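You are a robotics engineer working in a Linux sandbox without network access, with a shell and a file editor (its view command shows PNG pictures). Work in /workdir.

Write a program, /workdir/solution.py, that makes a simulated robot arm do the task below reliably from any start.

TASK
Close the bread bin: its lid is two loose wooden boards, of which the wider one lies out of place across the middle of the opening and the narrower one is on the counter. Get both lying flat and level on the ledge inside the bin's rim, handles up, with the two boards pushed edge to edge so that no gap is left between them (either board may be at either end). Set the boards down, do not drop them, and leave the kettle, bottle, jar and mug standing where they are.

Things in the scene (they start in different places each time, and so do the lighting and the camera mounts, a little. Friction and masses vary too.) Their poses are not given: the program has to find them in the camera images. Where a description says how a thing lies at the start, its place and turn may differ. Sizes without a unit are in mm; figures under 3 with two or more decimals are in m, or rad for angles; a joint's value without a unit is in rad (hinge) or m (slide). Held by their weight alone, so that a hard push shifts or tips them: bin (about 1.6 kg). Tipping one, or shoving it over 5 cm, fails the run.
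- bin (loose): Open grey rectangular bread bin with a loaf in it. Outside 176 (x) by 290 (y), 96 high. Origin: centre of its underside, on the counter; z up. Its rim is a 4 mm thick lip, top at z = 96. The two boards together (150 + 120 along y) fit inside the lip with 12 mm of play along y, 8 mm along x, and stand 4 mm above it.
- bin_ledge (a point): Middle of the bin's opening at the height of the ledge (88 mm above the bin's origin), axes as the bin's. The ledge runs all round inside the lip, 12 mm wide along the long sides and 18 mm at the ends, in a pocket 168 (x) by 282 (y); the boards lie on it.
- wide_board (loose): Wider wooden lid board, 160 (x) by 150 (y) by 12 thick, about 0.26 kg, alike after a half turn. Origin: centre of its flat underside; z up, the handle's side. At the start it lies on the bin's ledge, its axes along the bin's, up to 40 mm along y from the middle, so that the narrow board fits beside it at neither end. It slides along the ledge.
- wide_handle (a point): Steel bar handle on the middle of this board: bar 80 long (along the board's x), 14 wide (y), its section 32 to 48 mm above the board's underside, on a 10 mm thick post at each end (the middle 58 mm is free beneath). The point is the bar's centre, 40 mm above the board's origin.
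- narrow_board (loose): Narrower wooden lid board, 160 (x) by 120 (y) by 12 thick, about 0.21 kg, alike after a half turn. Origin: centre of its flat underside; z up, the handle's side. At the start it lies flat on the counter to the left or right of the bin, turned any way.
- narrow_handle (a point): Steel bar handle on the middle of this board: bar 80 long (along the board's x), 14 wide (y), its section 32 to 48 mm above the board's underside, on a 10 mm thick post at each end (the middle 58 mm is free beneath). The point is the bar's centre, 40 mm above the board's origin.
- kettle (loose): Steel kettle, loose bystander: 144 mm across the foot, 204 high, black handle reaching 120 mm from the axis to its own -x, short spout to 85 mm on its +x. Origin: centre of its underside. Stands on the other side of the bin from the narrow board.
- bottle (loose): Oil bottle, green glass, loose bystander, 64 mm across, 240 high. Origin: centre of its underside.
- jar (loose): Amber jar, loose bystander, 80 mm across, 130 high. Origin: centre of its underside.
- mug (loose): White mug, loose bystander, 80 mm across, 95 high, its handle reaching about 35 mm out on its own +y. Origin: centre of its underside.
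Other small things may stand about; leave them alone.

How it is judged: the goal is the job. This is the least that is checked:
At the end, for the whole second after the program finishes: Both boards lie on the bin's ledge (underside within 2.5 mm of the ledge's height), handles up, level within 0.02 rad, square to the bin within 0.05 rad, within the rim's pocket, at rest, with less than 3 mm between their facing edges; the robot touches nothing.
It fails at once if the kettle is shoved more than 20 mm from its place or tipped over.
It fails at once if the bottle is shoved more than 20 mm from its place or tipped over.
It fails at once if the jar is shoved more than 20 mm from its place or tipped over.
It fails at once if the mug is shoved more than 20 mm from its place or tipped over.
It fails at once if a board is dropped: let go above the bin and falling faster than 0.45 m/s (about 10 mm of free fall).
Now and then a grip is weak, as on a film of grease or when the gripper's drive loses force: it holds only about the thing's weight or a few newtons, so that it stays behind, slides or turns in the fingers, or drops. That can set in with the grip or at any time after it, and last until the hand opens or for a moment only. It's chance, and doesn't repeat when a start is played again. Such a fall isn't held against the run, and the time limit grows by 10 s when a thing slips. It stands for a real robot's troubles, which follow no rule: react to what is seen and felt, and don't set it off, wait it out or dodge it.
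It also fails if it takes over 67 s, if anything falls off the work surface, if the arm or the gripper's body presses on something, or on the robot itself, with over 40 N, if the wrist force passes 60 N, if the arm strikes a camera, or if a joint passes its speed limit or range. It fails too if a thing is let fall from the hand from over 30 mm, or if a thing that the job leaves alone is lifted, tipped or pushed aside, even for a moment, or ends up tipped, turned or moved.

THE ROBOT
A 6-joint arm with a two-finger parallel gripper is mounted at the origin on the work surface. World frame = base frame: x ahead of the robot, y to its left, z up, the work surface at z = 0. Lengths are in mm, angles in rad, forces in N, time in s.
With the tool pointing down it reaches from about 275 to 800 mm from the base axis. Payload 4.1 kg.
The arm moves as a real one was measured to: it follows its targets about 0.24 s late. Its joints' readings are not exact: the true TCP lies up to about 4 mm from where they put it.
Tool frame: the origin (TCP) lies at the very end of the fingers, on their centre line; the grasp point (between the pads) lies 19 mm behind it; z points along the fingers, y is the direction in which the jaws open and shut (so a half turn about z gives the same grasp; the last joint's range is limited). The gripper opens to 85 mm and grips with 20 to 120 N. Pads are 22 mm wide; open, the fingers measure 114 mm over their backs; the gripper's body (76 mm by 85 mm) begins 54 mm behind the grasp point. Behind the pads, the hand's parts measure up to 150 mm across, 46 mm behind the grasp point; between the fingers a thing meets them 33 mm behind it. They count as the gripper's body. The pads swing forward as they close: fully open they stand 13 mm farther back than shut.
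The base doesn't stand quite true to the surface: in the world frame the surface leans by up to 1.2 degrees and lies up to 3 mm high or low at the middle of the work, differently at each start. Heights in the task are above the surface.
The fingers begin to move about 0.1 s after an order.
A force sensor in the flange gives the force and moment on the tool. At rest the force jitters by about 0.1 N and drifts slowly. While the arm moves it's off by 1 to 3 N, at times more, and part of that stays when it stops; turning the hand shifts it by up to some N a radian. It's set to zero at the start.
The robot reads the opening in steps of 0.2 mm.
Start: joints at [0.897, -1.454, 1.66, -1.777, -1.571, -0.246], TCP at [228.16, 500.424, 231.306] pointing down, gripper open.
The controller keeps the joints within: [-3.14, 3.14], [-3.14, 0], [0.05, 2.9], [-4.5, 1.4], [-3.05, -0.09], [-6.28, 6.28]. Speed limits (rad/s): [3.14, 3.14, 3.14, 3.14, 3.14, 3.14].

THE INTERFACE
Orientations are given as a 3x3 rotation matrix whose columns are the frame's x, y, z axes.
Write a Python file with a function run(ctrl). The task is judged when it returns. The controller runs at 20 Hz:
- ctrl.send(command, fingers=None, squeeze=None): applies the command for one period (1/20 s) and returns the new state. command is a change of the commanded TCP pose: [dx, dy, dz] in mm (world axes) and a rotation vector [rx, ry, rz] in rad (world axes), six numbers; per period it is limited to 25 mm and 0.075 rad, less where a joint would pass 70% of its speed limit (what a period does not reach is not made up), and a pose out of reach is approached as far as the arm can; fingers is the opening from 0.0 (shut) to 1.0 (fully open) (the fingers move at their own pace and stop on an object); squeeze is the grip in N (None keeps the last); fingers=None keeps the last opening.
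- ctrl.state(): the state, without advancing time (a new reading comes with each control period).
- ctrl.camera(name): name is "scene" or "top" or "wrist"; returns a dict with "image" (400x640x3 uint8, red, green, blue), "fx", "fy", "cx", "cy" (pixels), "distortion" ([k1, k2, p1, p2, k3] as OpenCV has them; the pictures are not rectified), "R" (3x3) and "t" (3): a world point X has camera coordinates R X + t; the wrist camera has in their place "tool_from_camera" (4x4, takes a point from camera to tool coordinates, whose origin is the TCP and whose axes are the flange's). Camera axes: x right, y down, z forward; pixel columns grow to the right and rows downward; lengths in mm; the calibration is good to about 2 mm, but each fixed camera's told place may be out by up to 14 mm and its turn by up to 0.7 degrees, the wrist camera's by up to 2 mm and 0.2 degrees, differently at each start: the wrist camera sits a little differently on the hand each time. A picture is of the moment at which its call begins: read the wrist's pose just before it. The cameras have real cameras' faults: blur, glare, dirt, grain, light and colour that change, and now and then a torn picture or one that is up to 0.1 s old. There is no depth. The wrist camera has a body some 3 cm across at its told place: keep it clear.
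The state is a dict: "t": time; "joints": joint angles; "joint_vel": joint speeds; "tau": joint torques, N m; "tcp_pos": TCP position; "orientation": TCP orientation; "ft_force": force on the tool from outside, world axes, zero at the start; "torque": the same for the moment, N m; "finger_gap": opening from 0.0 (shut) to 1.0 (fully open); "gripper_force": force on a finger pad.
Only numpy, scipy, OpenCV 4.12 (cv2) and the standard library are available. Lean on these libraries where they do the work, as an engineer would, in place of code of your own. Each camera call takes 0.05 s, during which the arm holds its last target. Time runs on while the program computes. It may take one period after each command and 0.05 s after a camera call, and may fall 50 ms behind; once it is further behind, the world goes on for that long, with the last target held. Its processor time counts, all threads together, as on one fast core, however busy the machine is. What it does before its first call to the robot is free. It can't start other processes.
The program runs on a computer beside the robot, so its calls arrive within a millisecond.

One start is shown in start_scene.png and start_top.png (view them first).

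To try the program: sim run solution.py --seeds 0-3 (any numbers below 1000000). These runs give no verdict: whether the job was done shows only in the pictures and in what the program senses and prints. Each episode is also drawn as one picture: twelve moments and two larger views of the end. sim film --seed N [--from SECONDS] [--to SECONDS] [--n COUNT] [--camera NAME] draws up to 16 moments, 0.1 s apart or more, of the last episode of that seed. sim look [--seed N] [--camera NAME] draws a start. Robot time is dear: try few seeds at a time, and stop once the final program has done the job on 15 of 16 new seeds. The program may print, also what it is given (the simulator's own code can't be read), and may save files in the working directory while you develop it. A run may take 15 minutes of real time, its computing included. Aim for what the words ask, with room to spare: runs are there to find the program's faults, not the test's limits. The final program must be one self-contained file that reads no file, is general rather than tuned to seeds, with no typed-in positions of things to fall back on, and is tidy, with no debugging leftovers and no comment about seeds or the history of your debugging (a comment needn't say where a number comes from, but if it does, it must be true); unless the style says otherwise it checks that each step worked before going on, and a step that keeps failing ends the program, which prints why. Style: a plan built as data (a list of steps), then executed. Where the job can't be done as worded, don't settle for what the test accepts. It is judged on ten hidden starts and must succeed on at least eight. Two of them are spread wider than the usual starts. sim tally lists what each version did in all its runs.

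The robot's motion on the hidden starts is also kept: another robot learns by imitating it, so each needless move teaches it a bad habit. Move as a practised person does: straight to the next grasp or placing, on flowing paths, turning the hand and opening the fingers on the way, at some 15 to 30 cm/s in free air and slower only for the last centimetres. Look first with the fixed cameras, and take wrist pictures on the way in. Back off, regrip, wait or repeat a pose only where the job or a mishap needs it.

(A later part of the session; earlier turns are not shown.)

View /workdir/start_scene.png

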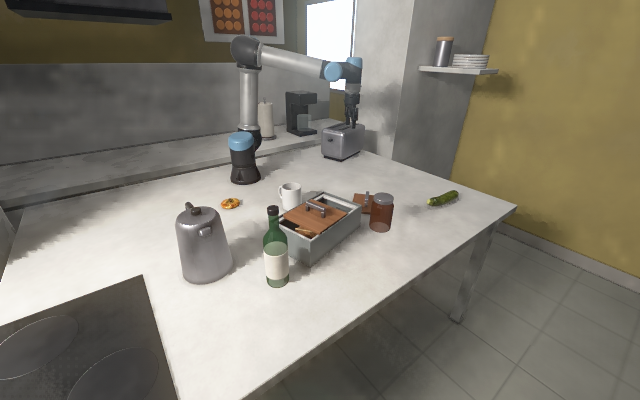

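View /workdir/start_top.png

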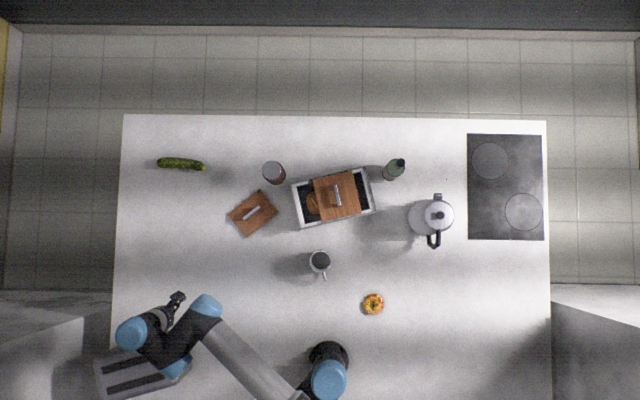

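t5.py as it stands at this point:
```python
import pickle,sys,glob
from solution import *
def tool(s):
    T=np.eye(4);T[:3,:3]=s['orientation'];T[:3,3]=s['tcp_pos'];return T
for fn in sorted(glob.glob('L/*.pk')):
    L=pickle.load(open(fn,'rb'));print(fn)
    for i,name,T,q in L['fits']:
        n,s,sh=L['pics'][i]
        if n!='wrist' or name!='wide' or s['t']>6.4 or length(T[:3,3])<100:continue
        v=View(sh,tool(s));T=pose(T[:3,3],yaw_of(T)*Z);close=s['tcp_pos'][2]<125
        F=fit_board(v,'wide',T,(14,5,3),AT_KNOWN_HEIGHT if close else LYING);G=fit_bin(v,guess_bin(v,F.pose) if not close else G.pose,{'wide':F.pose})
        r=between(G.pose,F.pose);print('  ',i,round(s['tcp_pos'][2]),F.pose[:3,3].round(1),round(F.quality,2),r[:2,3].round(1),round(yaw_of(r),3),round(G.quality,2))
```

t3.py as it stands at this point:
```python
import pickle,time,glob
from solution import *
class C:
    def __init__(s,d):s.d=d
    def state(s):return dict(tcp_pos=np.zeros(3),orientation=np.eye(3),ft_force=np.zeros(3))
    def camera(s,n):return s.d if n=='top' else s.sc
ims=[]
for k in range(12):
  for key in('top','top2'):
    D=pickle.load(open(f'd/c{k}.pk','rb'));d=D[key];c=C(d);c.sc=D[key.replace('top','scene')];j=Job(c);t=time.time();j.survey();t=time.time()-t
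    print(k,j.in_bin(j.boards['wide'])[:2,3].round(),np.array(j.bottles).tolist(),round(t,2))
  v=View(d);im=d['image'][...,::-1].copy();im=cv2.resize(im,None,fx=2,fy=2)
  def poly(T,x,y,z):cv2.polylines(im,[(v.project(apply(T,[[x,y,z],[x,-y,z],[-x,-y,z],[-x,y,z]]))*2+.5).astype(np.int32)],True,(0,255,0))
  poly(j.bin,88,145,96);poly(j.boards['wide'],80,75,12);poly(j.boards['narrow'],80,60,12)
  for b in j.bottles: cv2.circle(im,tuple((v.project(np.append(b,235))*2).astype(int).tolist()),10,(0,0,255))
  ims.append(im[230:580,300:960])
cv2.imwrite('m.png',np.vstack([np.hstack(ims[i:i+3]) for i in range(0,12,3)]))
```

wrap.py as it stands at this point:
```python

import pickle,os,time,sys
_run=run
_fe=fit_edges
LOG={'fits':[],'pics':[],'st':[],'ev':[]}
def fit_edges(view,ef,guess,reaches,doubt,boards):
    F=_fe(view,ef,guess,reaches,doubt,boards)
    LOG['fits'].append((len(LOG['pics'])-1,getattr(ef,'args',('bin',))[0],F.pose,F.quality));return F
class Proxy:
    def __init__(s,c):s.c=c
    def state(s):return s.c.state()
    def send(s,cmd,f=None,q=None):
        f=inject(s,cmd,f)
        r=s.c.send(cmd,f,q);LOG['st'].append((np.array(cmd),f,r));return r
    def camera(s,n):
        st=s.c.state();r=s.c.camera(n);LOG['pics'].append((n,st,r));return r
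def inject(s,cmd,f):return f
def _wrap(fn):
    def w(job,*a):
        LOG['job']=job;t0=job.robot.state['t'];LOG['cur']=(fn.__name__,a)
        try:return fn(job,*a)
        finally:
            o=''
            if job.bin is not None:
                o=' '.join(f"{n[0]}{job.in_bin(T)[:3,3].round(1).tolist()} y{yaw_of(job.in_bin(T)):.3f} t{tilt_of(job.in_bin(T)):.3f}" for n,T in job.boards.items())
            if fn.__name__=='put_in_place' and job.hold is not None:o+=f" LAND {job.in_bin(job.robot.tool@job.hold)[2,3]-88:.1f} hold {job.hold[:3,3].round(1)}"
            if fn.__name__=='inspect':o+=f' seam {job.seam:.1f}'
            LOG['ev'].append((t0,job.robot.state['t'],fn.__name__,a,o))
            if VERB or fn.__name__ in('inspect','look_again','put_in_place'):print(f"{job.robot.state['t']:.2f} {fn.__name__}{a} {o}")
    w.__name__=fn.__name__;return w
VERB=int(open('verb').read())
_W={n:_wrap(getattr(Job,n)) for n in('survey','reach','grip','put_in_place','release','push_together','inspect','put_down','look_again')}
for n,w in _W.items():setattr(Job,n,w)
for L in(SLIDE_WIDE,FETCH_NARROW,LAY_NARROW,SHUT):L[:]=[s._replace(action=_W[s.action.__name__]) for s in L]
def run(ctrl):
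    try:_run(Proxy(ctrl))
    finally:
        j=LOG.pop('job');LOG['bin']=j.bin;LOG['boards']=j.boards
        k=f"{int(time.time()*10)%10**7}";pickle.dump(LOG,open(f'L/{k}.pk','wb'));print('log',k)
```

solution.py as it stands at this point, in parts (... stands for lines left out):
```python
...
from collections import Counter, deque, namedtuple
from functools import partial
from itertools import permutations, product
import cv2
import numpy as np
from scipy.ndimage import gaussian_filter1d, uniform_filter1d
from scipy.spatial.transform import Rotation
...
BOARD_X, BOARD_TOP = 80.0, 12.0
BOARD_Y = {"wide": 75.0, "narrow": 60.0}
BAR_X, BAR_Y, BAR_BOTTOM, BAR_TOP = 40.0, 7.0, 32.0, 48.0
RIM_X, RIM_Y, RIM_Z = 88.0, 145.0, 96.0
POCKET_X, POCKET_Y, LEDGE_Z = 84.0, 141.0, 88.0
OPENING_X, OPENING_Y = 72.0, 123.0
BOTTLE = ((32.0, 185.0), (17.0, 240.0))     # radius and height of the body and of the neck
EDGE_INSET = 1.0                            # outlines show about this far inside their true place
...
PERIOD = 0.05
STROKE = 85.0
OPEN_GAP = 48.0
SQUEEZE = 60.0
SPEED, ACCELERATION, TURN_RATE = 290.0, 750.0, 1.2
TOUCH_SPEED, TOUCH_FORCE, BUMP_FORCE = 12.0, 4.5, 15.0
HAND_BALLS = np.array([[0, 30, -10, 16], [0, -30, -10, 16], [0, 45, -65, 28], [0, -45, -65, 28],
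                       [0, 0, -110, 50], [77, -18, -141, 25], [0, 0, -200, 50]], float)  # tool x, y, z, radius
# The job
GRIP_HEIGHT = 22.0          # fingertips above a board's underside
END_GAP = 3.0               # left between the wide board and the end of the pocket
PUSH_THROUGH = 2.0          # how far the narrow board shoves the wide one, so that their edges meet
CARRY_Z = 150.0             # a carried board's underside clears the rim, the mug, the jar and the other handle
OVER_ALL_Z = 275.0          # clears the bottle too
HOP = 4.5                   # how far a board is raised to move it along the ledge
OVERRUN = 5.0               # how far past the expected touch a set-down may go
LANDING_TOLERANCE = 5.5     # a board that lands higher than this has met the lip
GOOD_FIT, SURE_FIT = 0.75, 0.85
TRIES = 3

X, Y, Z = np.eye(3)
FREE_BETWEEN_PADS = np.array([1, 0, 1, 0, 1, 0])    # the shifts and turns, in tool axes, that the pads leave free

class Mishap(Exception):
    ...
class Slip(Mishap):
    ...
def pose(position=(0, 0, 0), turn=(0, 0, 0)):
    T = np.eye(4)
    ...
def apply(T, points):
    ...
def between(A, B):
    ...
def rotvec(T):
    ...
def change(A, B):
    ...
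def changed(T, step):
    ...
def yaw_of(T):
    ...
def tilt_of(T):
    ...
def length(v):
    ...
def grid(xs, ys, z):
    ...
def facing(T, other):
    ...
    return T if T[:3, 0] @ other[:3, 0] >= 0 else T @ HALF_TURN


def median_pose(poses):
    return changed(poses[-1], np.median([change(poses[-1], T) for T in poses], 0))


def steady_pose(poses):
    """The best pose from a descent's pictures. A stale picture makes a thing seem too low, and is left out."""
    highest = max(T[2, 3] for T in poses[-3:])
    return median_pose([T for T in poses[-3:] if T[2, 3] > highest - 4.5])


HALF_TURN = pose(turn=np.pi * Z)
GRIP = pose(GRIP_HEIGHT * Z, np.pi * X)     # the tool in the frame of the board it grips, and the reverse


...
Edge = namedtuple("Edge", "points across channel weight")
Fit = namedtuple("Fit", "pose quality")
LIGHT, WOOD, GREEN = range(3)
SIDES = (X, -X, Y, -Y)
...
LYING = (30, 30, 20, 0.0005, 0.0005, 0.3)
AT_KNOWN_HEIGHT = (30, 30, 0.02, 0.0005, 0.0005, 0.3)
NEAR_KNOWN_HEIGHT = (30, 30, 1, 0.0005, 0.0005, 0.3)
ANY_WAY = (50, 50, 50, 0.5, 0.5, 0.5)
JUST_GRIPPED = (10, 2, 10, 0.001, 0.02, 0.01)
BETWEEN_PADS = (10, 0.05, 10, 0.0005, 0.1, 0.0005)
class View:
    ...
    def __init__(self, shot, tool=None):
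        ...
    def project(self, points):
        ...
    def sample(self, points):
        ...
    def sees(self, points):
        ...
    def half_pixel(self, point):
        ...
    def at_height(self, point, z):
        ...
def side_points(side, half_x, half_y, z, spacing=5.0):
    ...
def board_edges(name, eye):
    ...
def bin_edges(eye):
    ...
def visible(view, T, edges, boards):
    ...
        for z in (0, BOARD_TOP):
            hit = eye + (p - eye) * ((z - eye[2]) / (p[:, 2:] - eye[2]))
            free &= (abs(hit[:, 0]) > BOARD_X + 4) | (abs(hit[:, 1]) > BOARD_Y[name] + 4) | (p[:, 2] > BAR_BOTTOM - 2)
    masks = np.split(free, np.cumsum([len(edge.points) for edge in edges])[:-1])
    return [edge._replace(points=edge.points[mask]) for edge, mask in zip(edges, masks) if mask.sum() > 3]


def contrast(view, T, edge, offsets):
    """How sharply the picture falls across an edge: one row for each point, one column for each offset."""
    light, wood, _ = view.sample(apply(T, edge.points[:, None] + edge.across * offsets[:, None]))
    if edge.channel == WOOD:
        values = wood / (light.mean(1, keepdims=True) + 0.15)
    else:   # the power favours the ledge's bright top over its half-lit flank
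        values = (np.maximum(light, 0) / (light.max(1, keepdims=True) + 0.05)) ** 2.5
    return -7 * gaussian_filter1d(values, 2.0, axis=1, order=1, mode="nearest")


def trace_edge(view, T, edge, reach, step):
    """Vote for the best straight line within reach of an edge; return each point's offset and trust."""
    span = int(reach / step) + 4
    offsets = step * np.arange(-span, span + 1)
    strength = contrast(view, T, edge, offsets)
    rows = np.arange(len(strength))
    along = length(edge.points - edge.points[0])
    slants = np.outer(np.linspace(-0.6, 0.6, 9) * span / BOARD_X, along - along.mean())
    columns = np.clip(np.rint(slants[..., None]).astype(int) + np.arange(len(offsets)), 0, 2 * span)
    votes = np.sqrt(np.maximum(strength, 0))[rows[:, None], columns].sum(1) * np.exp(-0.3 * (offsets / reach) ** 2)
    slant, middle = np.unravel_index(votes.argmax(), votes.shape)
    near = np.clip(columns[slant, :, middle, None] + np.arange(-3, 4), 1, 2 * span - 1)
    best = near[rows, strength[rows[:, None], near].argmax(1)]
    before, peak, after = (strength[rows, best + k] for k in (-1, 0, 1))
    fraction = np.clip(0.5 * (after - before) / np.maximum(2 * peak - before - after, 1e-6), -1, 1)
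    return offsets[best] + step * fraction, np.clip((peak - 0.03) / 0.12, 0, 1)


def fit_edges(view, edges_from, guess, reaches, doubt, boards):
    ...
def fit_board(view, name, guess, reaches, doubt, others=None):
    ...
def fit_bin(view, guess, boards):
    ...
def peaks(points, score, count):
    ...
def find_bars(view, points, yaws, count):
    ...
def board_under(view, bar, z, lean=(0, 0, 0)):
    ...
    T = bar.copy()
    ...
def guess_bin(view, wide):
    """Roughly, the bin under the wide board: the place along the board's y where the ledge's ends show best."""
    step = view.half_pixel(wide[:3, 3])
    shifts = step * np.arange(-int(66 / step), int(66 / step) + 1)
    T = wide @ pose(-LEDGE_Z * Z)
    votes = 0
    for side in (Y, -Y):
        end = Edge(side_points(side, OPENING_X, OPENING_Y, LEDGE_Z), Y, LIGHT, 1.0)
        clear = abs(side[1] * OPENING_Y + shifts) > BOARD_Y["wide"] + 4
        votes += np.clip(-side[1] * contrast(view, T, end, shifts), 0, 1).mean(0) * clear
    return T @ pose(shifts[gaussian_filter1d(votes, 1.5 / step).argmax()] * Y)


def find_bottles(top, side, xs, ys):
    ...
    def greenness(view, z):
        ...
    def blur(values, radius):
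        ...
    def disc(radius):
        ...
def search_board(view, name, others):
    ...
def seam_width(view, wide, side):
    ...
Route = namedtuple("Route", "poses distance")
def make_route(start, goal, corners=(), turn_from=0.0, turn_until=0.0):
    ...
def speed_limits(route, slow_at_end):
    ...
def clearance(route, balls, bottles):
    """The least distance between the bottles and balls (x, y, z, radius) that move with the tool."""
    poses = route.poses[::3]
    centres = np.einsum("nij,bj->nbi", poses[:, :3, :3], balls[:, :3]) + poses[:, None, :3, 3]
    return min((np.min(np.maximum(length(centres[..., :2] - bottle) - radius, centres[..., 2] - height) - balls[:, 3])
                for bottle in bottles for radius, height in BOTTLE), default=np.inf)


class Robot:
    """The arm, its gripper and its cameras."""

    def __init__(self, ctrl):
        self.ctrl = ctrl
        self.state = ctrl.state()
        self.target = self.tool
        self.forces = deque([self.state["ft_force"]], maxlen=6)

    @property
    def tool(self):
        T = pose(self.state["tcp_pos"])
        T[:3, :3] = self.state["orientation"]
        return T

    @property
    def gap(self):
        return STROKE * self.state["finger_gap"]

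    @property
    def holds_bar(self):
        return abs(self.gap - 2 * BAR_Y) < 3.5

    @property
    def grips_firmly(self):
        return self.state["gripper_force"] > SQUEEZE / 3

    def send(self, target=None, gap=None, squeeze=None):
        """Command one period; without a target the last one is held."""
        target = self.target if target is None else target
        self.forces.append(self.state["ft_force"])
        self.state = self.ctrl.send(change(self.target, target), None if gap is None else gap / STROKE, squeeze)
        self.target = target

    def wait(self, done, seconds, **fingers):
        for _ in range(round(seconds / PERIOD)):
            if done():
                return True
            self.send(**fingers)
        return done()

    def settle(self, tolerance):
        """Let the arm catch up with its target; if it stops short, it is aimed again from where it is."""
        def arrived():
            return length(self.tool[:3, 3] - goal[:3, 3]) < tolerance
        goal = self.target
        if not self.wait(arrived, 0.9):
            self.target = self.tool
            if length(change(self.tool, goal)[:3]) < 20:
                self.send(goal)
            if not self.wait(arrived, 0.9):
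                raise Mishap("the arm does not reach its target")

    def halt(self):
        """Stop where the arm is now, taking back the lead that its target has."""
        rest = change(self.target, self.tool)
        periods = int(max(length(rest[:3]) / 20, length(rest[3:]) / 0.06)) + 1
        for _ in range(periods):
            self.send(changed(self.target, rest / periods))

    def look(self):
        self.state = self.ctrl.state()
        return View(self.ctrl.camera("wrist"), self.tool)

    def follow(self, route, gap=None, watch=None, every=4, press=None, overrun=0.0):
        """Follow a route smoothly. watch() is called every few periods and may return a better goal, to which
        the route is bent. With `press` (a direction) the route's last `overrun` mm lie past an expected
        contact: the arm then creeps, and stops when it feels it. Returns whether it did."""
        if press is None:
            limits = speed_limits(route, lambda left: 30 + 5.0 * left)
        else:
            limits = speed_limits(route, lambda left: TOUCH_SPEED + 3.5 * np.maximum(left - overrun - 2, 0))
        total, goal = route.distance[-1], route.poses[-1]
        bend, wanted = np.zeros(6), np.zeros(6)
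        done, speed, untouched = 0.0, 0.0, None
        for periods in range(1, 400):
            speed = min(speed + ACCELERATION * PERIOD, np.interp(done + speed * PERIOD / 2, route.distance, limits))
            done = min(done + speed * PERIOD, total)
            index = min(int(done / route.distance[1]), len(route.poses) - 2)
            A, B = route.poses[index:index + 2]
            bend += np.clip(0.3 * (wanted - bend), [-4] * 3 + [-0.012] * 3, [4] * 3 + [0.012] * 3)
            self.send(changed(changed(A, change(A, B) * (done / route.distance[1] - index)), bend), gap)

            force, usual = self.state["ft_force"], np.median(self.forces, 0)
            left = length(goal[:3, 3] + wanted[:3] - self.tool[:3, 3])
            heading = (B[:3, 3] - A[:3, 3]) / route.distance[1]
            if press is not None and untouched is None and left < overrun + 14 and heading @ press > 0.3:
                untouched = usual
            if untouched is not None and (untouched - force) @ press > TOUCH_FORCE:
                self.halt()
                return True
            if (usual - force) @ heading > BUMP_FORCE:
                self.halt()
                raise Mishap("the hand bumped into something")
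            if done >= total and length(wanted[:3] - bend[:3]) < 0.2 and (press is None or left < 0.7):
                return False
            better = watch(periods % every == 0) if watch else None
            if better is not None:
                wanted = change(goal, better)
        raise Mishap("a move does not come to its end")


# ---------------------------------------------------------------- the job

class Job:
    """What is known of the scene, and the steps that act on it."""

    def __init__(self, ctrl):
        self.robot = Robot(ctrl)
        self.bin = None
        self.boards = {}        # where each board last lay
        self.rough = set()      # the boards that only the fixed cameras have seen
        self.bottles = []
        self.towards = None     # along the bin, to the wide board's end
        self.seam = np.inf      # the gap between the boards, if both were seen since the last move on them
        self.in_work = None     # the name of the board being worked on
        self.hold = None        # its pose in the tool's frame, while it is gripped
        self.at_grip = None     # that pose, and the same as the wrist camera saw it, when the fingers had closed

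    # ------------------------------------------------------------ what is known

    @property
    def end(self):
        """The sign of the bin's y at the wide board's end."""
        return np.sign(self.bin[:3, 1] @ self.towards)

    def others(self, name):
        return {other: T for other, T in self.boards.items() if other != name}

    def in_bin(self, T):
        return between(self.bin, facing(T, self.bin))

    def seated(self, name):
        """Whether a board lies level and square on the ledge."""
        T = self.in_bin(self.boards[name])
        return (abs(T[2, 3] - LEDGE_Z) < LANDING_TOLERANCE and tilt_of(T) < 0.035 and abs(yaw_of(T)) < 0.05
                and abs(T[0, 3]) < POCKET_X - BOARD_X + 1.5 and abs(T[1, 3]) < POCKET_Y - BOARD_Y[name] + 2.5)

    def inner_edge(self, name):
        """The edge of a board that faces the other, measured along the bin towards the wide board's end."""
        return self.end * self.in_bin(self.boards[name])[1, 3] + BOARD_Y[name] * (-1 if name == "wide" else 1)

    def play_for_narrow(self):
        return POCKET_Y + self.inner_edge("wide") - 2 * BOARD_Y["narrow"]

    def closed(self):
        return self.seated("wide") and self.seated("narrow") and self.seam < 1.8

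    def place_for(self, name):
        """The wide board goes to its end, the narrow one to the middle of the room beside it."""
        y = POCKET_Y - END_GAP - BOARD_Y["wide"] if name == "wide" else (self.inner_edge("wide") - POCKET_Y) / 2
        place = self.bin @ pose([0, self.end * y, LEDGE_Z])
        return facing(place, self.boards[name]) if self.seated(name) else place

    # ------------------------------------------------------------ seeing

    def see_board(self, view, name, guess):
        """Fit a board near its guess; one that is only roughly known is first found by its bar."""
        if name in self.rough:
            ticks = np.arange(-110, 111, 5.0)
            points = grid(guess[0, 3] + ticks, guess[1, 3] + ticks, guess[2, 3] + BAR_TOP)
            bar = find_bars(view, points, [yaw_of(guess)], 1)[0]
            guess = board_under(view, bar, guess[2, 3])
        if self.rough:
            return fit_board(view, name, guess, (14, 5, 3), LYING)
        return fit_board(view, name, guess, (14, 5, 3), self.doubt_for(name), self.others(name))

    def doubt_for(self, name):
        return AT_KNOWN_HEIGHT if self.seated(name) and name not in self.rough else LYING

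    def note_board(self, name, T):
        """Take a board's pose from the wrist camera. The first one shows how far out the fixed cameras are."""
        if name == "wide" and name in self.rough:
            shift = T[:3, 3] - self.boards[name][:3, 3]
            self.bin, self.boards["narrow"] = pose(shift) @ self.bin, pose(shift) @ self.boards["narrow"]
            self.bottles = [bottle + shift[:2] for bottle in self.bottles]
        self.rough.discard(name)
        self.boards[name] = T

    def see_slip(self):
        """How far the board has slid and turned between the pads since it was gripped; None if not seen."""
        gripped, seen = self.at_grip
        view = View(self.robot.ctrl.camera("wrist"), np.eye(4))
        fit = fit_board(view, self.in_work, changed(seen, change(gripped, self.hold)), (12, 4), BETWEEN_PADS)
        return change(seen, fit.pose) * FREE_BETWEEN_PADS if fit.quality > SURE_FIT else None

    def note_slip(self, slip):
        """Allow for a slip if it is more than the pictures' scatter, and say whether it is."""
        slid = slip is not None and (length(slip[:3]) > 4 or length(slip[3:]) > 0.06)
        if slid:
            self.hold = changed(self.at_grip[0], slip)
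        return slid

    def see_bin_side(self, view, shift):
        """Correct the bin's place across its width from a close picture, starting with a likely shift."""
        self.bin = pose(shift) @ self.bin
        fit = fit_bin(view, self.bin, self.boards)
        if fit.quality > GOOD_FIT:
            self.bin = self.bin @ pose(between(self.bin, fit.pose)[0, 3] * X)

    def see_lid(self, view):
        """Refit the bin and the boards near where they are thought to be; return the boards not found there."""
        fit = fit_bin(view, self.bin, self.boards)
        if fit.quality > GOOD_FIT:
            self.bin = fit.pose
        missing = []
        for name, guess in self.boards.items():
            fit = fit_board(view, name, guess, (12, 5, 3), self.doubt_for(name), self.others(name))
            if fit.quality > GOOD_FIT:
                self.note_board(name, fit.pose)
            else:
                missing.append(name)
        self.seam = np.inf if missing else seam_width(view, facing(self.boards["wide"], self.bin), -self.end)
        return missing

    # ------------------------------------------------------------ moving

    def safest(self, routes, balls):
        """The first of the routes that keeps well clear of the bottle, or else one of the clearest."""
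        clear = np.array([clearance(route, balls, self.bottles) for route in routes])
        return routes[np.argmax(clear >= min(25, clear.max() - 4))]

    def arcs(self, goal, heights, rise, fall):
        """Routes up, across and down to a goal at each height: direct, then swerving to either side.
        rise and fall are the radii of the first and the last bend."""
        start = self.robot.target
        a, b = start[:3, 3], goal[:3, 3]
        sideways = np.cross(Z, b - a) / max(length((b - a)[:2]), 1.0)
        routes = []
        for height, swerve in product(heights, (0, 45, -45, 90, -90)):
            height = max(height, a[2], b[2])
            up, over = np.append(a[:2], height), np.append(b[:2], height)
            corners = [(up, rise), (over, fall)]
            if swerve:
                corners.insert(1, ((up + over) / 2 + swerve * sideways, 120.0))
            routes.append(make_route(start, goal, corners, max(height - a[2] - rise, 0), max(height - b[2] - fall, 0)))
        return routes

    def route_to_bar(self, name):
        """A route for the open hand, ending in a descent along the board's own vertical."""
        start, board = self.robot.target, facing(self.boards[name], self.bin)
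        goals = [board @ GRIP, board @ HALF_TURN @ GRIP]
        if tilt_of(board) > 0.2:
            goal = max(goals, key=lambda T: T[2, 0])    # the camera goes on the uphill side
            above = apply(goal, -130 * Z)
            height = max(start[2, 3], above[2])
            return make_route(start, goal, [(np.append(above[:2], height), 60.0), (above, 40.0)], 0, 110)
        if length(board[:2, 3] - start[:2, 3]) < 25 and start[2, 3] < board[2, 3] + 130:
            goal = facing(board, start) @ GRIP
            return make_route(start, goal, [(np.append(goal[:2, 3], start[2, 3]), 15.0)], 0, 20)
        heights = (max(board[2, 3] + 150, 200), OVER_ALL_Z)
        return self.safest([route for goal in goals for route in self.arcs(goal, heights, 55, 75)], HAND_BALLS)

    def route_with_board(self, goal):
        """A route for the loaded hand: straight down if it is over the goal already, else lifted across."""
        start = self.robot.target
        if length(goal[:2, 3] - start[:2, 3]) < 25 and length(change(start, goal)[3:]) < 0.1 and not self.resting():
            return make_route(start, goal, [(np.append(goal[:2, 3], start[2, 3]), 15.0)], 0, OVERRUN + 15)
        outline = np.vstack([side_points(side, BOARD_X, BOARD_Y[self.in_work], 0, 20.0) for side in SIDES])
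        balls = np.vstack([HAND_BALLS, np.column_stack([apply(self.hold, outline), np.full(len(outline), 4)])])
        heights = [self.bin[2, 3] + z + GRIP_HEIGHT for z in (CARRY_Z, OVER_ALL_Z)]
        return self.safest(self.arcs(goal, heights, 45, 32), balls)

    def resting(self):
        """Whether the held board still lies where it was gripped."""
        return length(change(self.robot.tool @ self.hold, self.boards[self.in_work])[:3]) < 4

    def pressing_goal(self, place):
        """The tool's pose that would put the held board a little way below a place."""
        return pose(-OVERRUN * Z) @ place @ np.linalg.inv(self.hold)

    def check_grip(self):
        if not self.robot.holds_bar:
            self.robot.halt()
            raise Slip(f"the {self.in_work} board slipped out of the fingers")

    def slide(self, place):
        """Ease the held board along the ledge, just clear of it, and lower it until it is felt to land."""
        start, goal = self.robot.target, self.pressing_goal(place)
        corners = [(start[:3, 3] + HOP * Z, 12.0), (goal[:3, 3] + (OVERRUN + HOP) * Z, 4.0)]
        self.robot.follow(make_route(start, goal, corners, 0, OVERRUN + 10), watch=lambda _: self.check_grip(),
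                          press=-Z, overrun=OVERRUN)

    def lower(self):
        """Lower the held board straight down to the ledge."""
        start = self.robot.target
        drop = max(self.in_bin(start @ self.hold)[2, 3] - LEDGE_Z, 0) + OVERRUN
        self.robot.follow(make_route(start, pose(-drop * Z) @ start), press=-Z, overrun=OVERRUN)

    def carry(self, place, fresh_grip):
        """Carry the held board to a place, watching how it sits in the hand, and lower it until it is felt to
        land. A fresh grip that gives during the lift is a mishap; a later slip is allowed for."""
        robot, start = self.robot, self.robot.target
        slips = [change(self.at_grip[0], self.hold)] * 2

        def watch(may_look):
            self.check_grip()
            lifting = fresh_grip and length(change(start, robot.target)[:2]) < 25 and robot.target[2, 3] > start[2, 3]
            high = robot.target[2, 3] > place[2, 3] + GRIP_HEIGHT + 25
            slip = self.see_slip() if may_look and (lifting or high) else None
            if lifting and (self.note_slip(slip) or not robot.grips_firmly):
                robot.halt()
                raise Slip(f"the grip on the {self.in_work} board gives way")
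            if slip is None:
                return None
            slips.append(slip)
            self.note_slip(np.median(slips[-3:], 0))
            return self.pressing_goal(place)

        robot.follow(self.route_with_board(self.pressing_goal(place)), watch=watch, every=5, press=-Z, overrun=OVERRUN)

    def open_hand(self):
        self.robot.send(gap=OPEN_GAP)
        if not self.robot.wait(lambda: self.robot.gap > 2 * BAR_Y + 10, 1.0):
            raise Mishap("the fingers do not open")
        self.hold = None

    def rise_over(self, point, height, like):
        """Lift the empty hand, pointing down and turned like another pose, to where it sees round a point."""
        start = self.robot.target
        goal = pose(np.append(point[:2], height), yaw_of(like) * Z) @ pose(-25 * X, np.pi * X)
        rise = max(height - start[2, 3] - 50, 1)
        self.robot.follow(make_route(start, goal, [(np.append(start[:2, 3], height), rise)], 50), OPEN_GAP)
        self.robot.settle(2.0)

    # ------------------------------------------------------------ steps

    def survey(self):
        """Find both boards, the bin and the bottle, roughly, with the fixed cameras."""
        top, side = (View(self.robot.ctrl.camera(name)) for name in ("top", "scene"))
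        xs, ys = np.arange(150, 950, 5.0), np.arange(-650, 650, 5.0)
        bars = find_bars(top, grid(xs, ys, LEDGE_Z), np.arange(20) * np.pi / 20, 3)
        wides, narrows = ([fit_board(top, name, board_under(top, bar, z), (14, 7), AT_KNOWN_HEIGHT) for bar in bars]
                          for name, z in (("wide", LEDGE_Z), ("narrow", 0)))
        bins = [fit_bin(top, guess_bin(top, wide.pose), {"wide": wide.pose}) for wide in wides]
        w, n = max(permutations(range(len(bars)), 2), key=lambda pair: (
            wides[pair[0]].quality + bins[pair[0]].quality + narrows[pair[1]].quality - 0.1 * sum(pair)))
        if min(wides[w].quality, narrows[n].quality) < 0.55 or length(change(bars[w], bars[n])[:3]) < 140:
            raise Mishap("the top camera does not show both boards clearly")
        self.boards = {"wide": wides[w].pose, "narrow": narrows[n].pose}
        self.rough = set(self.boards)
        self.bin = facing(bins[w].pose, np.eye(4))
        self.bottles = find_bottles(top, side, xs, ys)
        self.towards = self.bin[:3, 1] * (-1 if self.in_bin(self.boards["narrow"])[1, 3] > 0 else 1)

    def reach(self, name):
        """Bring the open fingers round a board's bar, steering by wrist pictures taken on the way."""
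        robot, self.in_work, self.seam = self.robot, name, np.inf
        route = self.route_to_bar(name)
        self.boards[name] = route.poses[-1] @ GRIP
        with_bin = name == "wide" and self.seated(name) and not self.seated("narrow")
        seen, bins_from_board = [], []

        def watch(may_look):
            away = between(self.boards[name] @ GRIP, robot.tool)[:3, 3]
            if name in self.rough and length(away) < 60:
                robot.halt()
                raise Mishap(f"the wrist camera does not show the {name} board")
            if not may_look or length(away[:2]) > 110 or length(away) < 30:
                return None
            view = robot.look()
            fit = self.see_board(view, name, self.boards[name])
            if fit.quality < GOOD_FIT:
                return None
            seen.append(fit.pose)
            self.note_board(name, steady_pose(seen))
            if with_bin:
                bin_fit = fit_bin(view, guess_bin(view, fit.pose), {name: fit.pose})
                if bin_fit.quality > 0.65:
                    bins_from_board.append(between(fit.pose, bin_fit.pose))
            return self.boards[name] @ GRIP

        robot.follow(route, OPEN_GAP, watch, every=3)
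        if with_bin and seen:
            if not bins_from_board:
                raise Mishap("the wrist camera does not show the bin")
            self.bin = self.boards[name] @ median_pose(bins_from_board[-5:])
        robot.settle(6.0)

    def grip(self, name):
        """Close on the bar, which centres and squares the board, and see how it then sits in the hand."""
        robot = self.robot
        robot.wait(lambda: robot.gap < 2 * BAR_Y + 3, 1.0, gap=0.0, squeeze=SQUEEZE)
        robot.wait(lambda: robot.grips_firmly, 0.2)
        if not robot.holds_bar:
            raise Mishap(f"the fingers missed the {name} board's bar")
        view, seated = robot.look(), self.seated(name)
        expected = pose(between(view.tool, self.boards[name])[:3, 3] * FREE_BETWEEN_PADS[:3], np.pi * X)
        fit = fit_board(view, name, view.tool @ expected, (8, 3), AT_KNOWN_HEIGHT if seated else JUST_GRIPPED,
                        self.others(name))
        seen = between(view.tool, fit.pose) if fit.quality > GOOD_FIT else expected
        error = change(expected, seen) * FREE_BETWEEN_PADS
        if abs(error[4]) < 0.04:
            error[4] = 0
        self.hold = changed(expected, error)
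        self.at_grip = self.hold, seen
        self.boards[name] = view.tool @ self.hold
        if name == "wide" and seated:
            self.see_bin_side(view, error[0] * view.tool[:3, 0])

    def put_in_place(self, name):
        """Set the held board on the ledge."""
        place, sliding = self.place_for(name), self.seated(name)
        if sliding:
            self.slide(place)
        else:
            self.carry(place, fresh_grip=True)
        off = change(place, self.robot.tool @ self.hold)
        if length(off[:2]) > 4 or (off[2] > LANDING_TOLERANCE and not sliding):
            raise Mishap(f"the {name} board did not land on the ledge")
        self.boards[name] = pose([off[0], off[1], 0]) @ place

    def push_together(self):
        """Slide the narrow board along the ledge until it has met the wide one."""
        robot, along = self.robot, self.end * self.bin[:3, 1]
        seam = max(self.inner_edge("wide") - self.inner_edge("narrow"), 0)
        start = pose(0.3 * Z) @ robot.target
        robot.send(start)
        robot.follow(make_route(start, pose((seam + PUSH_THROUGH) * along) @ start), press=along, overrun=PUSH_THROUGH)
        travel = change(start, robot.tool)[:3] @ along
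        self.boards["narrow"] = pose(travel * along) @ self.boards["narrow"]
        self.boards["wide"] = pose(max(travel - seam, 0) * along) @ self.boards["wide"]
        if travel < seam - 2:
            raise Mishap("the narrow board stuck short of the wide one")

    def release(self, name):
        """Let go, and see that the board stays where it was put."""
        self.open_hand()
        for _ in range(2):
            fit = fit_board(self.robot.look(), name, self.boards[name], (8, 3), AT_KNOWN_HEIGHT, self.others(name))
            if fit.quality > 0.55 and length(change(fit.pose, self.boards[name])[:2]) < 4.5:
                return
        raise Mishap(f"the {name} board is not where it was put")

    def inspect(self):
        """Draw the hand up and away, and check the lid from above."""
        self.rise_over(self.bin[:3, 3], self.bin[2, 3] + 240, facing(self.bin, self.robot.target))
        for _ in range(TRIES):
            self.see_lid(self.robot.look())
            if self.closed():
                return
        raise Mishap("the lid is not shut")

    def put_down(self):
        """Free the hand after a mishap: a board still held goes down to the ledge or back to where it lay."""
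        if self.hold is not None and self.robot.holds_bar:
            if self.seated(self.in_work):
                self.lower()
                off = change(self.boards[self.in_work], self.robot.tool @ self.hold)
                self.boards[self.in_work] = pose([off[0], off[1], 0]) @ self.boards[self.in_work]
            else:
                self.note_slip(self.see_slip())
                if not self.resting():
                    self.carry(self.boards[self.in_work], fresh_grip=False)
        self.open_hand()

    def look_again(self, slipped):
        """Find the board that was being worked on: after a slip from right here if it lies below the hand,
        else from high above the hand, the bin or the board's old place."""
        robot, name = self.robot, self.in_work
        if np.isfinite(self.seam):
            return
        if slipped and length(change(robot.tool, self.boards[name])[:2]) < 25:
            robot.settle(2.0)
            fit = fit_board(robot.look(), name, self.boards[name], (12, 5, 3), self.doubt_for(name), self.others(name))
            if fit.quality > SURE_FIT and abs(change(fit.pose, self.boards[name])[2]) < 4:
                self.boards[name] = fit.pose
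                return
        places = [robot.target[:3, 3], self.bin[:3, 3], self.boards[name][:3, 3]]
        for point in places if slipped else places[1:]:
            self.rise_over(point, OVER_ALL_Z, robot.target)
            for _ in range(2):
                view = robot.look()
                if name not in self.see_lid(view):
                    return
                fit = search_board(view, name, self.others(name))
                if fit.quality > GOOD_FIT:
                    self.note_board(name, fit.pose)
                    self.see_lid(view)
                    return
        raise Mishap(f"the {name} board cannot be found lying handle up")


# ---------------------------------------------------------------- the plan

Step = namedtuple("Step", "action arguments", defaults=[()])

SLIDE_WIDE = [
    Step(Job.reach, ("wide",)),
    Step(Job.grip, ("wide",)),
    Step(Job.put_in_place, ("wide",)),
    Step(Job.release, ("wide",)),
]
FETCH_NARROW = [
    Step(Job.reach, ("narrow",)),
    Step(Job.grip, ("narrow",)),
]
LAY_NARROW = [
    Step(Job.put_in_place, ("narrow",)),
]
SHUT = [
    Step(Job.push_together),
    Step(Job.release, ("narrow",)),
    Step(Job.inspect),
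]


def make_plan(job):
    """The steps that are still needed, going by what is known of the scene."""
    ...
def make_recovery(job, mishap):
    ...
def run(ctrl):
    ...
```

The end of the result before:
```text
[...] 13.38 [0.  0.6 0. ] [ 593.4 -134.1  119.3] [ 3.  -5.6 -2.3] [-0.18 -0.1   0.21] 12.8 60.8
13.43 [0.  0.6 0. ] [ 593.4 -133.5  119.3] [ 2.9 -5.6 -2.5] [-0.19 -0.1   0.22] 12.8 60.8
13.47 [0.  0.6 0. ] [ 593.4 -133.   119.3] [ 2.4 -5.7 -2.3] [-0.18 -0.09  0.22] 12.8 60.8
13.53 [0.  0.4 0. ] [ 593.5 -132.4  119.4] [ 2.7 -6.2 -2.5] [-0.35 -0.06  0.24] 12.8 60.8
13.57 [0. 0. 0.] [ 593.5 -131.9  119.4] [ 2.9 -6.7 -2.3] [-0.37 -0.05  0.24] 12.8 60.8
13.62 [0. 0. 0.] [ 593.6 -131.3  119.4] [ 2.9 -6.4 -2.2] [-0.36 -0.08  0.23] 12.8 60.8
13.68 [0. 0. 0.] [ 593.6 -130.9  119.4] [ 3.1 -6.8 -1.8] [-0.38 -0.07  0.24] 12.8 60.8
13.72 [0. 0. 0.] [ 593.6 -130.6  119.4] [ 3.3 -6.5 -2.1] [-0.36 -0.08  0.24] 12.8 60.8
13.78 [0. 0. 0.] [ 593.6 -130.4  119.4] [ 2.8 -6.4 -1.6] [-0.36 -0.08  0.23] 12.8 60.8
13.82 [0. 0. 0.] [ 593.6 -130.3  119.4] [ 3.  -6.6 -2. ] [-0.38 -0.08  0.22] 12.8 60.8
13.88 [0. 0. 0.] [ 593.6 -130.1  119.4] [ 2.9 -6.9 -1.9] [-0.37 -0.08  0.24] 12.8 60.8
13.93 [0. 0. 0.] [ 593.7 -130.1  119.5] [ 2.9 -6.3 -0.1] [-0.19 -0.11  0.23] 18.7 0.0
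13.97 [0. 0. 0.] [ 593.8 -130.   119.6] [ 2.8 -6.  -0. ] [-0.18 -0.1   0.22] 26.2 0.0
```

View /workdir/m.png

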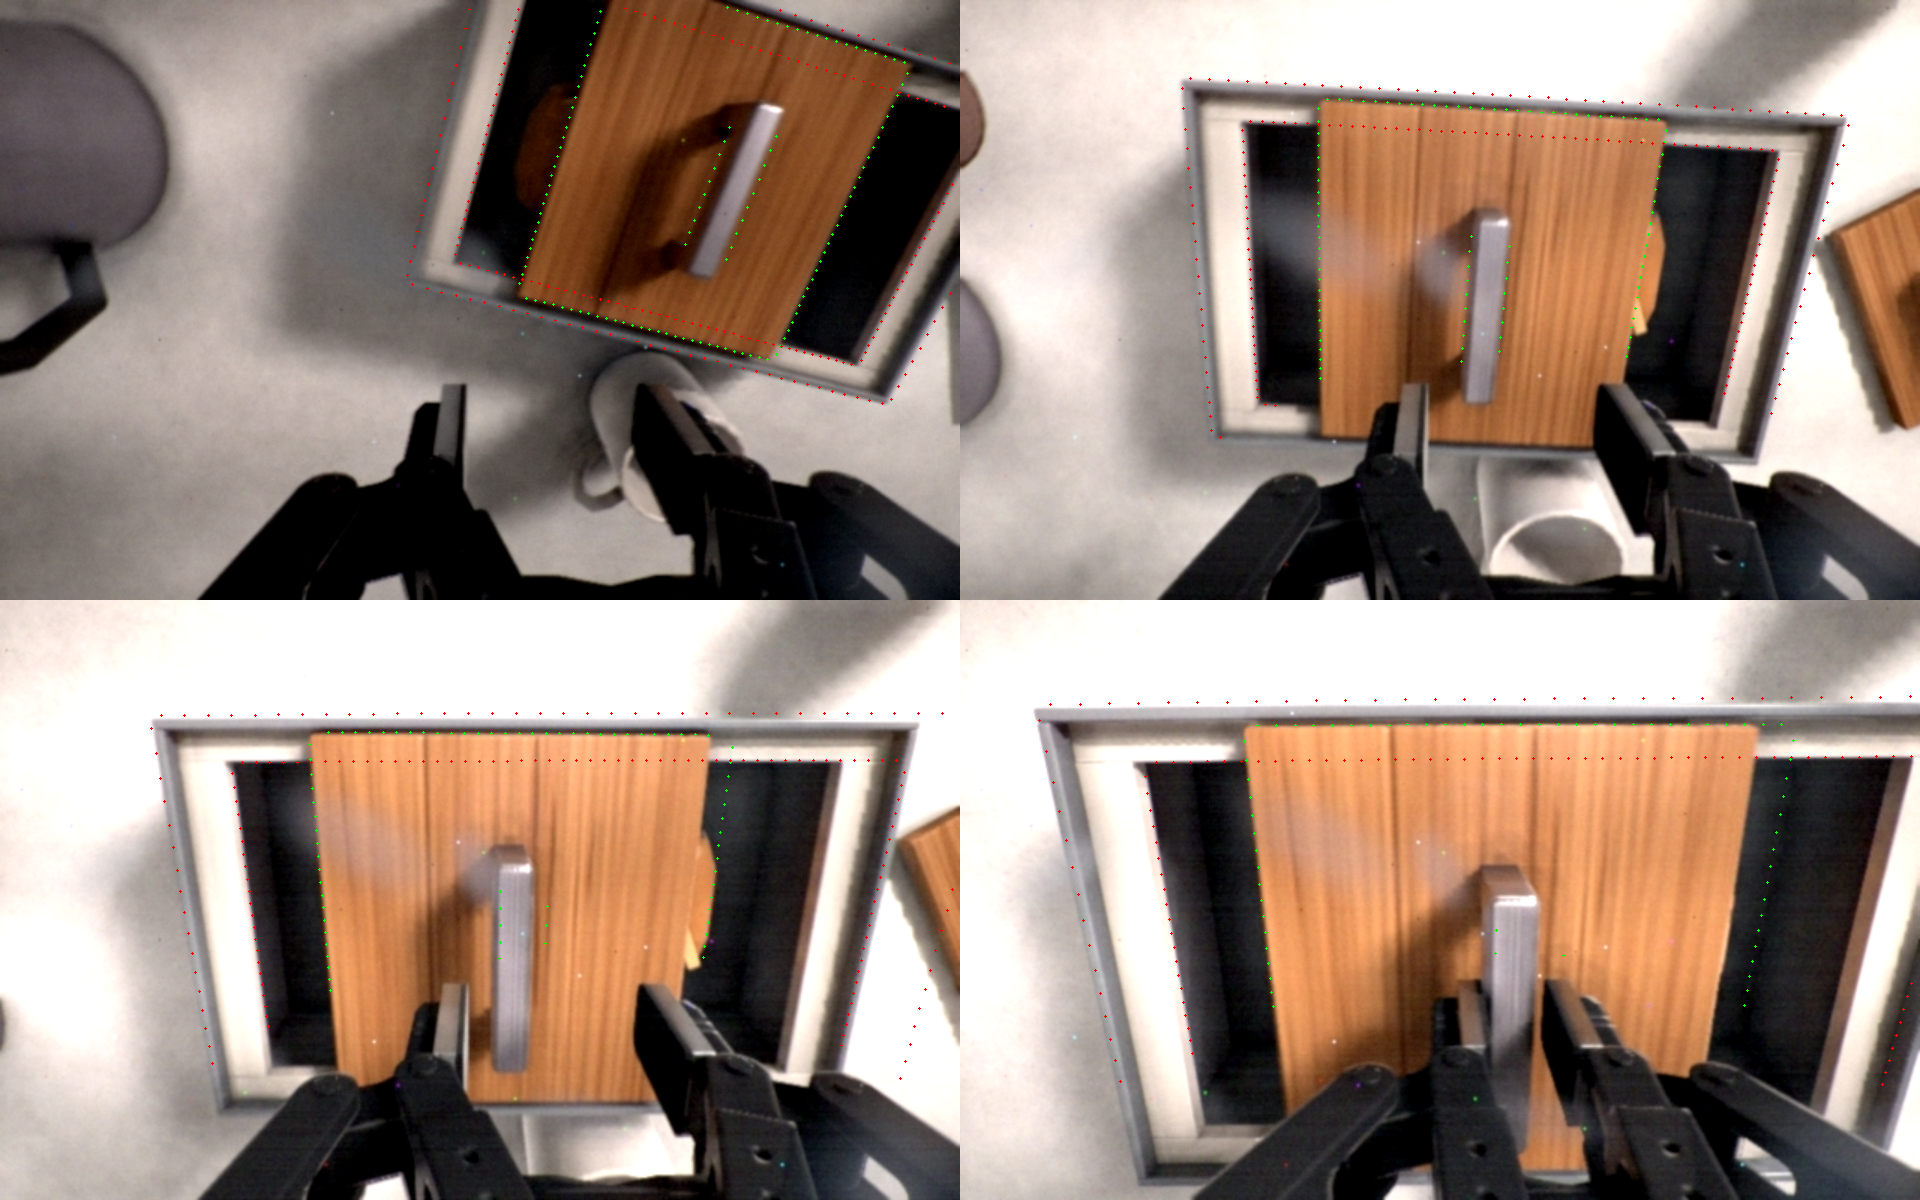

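```bash
cd /workdir; python - <<'E'
s=open('solution.py').read()
def rep(a,b):
    global s
    assert s.count(a)==1,(s.count(a),a)
    s=s.replace(a,b)
def cut(a,b,new):
    global s
    i=s.index(a);j=s.index(b,i);s=s[:i]+new+s[j:]
cut('def steady_pose','\n\nHALF_TURN','''def steady_pose(poses):
    """The best pose from a descent's pictures: the latest ones, less those whose height shows them stale or misread."""
    usual = sorted(T[2, 3] for T in poses[-5:])[len(poses[-5:]) // 2]
    return median_pose([T for T in poses if abs(T[2, 3] - usual) < 3][-3:])
''')
cut('def contrast(','\n\ndef trace_edge','''def profile(view, T, edge, offsets):
    """The picture across an edge, and how sharply it falls: a row for each point, a column for each offset."""
    light, wood, _ = view.sample(apply(T, edge.points[:, None] + edge.across * offsets[:, None]))
    if edge.channel == WOOD:
        values = wood / (light.mean(1, keepdims=True) + 0.15)
    else:   # the power favours the ledge's bright top over its half-lit flank
        values = (np.maximum(light, 0) / (light.max(1, keepdims=True) + 0.05)) ** 2.5
    return values, -7 * gaussian_filter1d(values, 2.0, axis=1, order=1, mode="nearest")
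''')
rep('''    strength = contrast(view, T, edge, offsets)
''','''    values, strength = profile(view, T, edge, offsets)
    support = np.sqrt(np.clip(strength, 0, 1))
    if edge.channel == WOOD:    # a board has wood inside all along its edge, the loaf's round outline has not
        inside = values[:, np.maximum(np.arange(len(offsets)) - 6, 0)]
        support -= np.clip(1 - 2.5 * inside / np.maximum(values.max(1, keepdims=True), 0.05), 0, 1)
''')
rep("votes = np.sqrt(np.maximum(strength, 0))[rows[:, None], columns].sum(1) * np.exp(-0.3 * (offsets / reach) ** 2)","votes = support[rows[:, None], columns].mean(1) - 0.15 * (offsets / reach) ** 2")
rep("contrast(view, T, end, shifts), 0, 1)","profile(view, T, end, shifts)[1], 0, 1)")
rep("OVERRUN = 5.0  ","OVERRUN = 8.0  ")
rep("LANDING_TOLERANCE = 5.5 ","LANDING_TOLERANCE = 5.0 ")
rep("POCKET_X - BOARD_X + 1.5","POCKET_X - BOARD_X + 2.5");rep("BOARD_Y[name] + 2.5)","BOARD_Y[name] + 3.5)")
cut('    def place_for','    # ------------------------------------------------------------ seeing','''    def place_for(self, name):
        """The first board in goes to its end, the second to the middle of the room beside it."""
        if name == "narrow":
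            y = (self.inner_edge("wide") - POCKET_Y) / 2
        elif self.seated("narrow"):
            y = (self.inner_edge("narrow") + POCKET_Y) / 2
        else:
            y = POCKET_Y - END_GAP - BOARD_Y["wide"]
        place = self.bin @ pose([0, self.end * y, LEDGE_Z])
        return facing(place, self.boards[name]) if self.seated(name) else place

    def height_over_ledge(self):
        """How far the held board is above the ledge."""
        return self.in_bin(self.robot.tool @ self.hold)[2, 3] - LEDGE_Z

''')
cut('        self.robot.follow(make_route(start, goal, corners, 0, OVERRUN + 10)','    def carry','''        route = make_route(start, goal, corners, 0, OVERRUN + 10)
        if not self.robot.follow(route, watch=lambda _: self.check_grip(), press=-Z, overrun=OVERRUN):
            self.lower()

    def lower(self):
        """Lower the held board straight down until it is felt to rest."""
        start = self.robot.target
        drop = np.clip(self.height_over_ledge(), 0, RIM_Z - LEDGE_Z) + OVERRUN
        if not self.robot.follow(make_route(start, pose(-drop * Z) @ start), press=-Z, overrun=OVERRUN):
            raise Mishap(f"nothing is felt under the {self.in_work} board")

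''')
rep('''        robot.follow(self.route_with_board(self.pressing_goal(place)), watch=watch, every=5, press=-Z, overrun=OVERRUN)
''','''        route = self.route_with_board(self.pressing_goal(place))
        if not robot.follow(route, watch=watch, every=5, press=-Z, overrun=OVERRUN):
            self.lower()
''')
cut('        place, sliding = self.place_for','    def push_together','''        place = self.place_for(name)
        if self.seated(name):
            self.slide(place)
        else:
            self.carry(place, fresh_grip=True)
        off = change(place, self.robot.tool @ self.hold)
        if length(off[:2]) > 4 or off[2] > BOARD_TOP - 2:
            raise Mishap(f"the {name} board did not land in the bin's pocket")
        self.boards[name] = pose([off[0], off[1], 0]) @ place

''')
rep('''    def release(self''','''    def press_home(self):
        """Rest the narrow board on the ledge; if it rests too high it has caught on the lip."""
        self.lower()
        if self.height_over_ledge() > LANDING_TOLERANCE:
            self.boards["narrow"] = self.robot.tool @ self.hold
            raise Mishap("the narrow board rests above the ledge")

    def release(self''')
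rep("    Step(Job.push_together),\n","    Step(Job.push_together),\n    Step(Job.press_home),\n")
open('solution.py','w').write(s)
s=open('wrap.py').read()
s=s.replace("'push_together',","'push_together','press_home',").replace("fn.__name__=='put_in_place' and","fn.__name__ in('put_in_place','press_home') and").replace("'look_again','put_in_place')","'look_again','put_in_place','press_home')")
open('wrap.py','w').write(s)
E
cat > t5.py <<'E'
import pickle,sys,glob
from solution import *
def tool(s):
    T=np.eye(4);T[:3,:3]=s['orientation'];T[:3,3]=s['tcp_pos'];return T
rng=np.random.default_rng(0)
for fn in sorted(glob.glob('L/*.pk')):
    L=pickle.load(open(fn,'rb'));print(fn)
    for i,name,T,q in L['fits']:
        n,s,sh=L['pics'][i]
        if n!='wrist' or name!='wide' or s['t']>4.6 :continue
        v=View(sh,tool(s));T=pose([T[0,3],T[1,3],88],yaw_of(T)*Z)
        R=[fit_board(v,'wide',pose(rng.normal(0,3,3))@T,(14,5,3),LYING) for _ in range(6)]
        print('  ',i,round(s['tcp_pos'][2]),[f"{F.pose[2,3]:.1f}/{F.quality:.2f}" for F in R])
E
python t5.py;  python t3.py | cut -c1-30 | awk 'NR%2'
```

```text
L/2163877.pk
   2 236 ['94.8/0.88', '94.8/0.88', '94.9/0.89', '94.9/0.89', '94.8/0.89', '94.8/0.89']
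   3 222 ['86.1/0.99', '86.1/0.99', '86.1/0.99', '86.1/0.99', '86.1/0.99', '86.1/0.99']
   4 196 ['86.7/0.98', '86.7/0.98', '86.7/0.98', '86.7/0.98', '86.7/0.98', '86.7/0.98']
   5 163 ['86.8/0.99', '86.8/0.99', '86.8/0.99', '86.8/0.99', '86.8/0.99', '86.8/0.99']
   6 109 ['87.3/0.97', '87.3/0.97', '87.3/0.97', '87.3/0.97', '87.3/0.97', '87.3/0.97']
L/2164217.pk
   2 238 ['85.8/0.91', '85.8/0.91', '85.8/0.90', '85.8/0.91', '85.8/0.90', '85.8/0.91']
   3 232 ['87.8/0.99', '87.9/0.99', '87.9/0.99', '87.8/0.99', '87.9/0.99', '87.8/0.99']
   4 213 ['85.9/0.99', '85.9/0.99', '85.9/0.99', '85.9/0.99', '85.9/0.99', '85.9/0.99']
   5 179 ['85.5/0.99', '85.5/0.99', '85.5/0.99', '85.5/0.99', '85.5/0.99', '85.5/0.99']
   6 146 ['85.4/1.00', '85.4/1.00', '85.4/1.00', '85.4/1.00', '85.4/1.00', '85.4/1.00']
   7 108 ['85.2/0.97', '85.2/0.97', '85.0/0.97', '85.2/0.97', '85.2/0.97', '85.2/0.97']
L/2164233.pk
   2 238 ['85.6/0.84', '85.6/0.84', '85.6/0.84', '85.6/0.84', '85.5/0.84', '85.6/0.84']
   3 232 ['91.3/0.88', '91.2/0.88', '91.3/0.88', '91.3/0.88', '91.3/0.88', '91.3/0.88']
   4 212 ['89.1/0.85', '89.1/0.85', '89.1/0.85', '89.1/0.85', '89.1/0.85', '89.1/0.85']
   5 180 ['83.5/0.85', '83.5/0.85', '83.5/0.85', '83.5/0.85', '83.5/0.85', '83.5/0.85']
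   6 148 ['89.3/0.86', '89.3/0.86', '89.3/0.86', '89.3/0.86', '89.3/0.86', '89.3/0.86']
   7 112 ['89.7/0.90', '89.7/0.90', '89.7/0.90', '89.7/0.90', '89.7/0.90', '89.7/0.90']
L/2164239.pk
   2 238 ['89.1/0.99', '89.1/0.99', '89.1/0.99', '89.1/0.99', '89.1/0.99', '89.1/0.99']
   3 226 ['92.0/0.99', '92.0/0.99', '92.0/0.99', '92.0/0.99', '92.0/0.99', '92.0/0.99']
   4 201 ['88.2/1.00', '88.2/1.00', '82.6/0.91', '88.2/1.00', '88.2/1.00', '88.2/1.00']
   5 166 ['87.4/1.00', '87.4/1.00', '87.4/1.00', '87.4/1.00', '87.4/1.00', '87.4/1.00']
   6 112 ['72.1/0.97', '87.5/0.95', '81.1/0.92', '83.2/0.97', '81.1/0.92', '81.1/0.92']
L/2164247.pk
   2 237 ['90.9/0.99', '90.9/0.99', '90.9/0.99', '90.9/0.99', '90.9/0.99', '90.9/0.99']
   3 226 ['91.2/0.91', '91.2/0.91', '91.3/0.91', '91.3/0.91', '91.3/0.91', '91.2/0.91']
   4 202 ['90.6/0.89', '90.6/0.89', '90.6/0.89', '90.6/0.89', '90.6/0.89', '90.5/0.89']
   5 167 ['89.9/0.90', '89.9/0.90', '89.9/0.90', '89.9/0.90', '89.9/0.90', '89.9/0.90']
   6 122 ['90.2/1.00', '90.2/1.00', '90.2/1.00', '90.2/1.00', '90.2/1.00', '90.2/1.00']
L/2164443.pk
   2 235 ['87.1/0.99', '87.1/0.99', '87.1/0.99', '87.1/0.99', '87.1/0.99', '87.1/0.99']
   3 219 ['87.5/1.00', '87.5/1.00', '87.5/1.00', '87.5/1.00', '87.5/1.00', '87.5/1.00']
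   4 188 ['87.0/1.00', '87.0/1.00', '87.0/1.00', '87.0/1.00', '86.9/1.00', '86.9/1.00']
   5 153 ['86.6/0.94', '86.6/0.94', '86.6/0.94', '86.6/0.94', '86.6/0.94', '86.6/0.94']
   6 109 ['86.0/0.94', '86.0/0.94', '86.0/0.94', '86.0/0.94', '86.0/0.94', '86.0/0.94']
0 [ 2. 33.] [[700.0, -205.0]] 
1 [-0. -7.] [[790.0, 155.0]] 0
2 [-2. -6.] [[750.0, 245.0]] 0
3 [ 1. 19.] [[730.0, -255.0]] 
4 [  1. -10.] [[780.0, 195.0]]
5 [-0. 31.] [[690.0, -265.0]] 
6 [ -1. -10.] [[695.0, -200.0]
7 [ 2. -8.] [[715.0, -265.0]] 
8 [ 1. 12.] [[765.0, -285.0]] 
9 [ 1. 33.] [[770.0, 245.0], [
10 [-1. 35.] [[710.0, 225.0]] 
11 [ -0. -30.] [[775.0, -255.0
```

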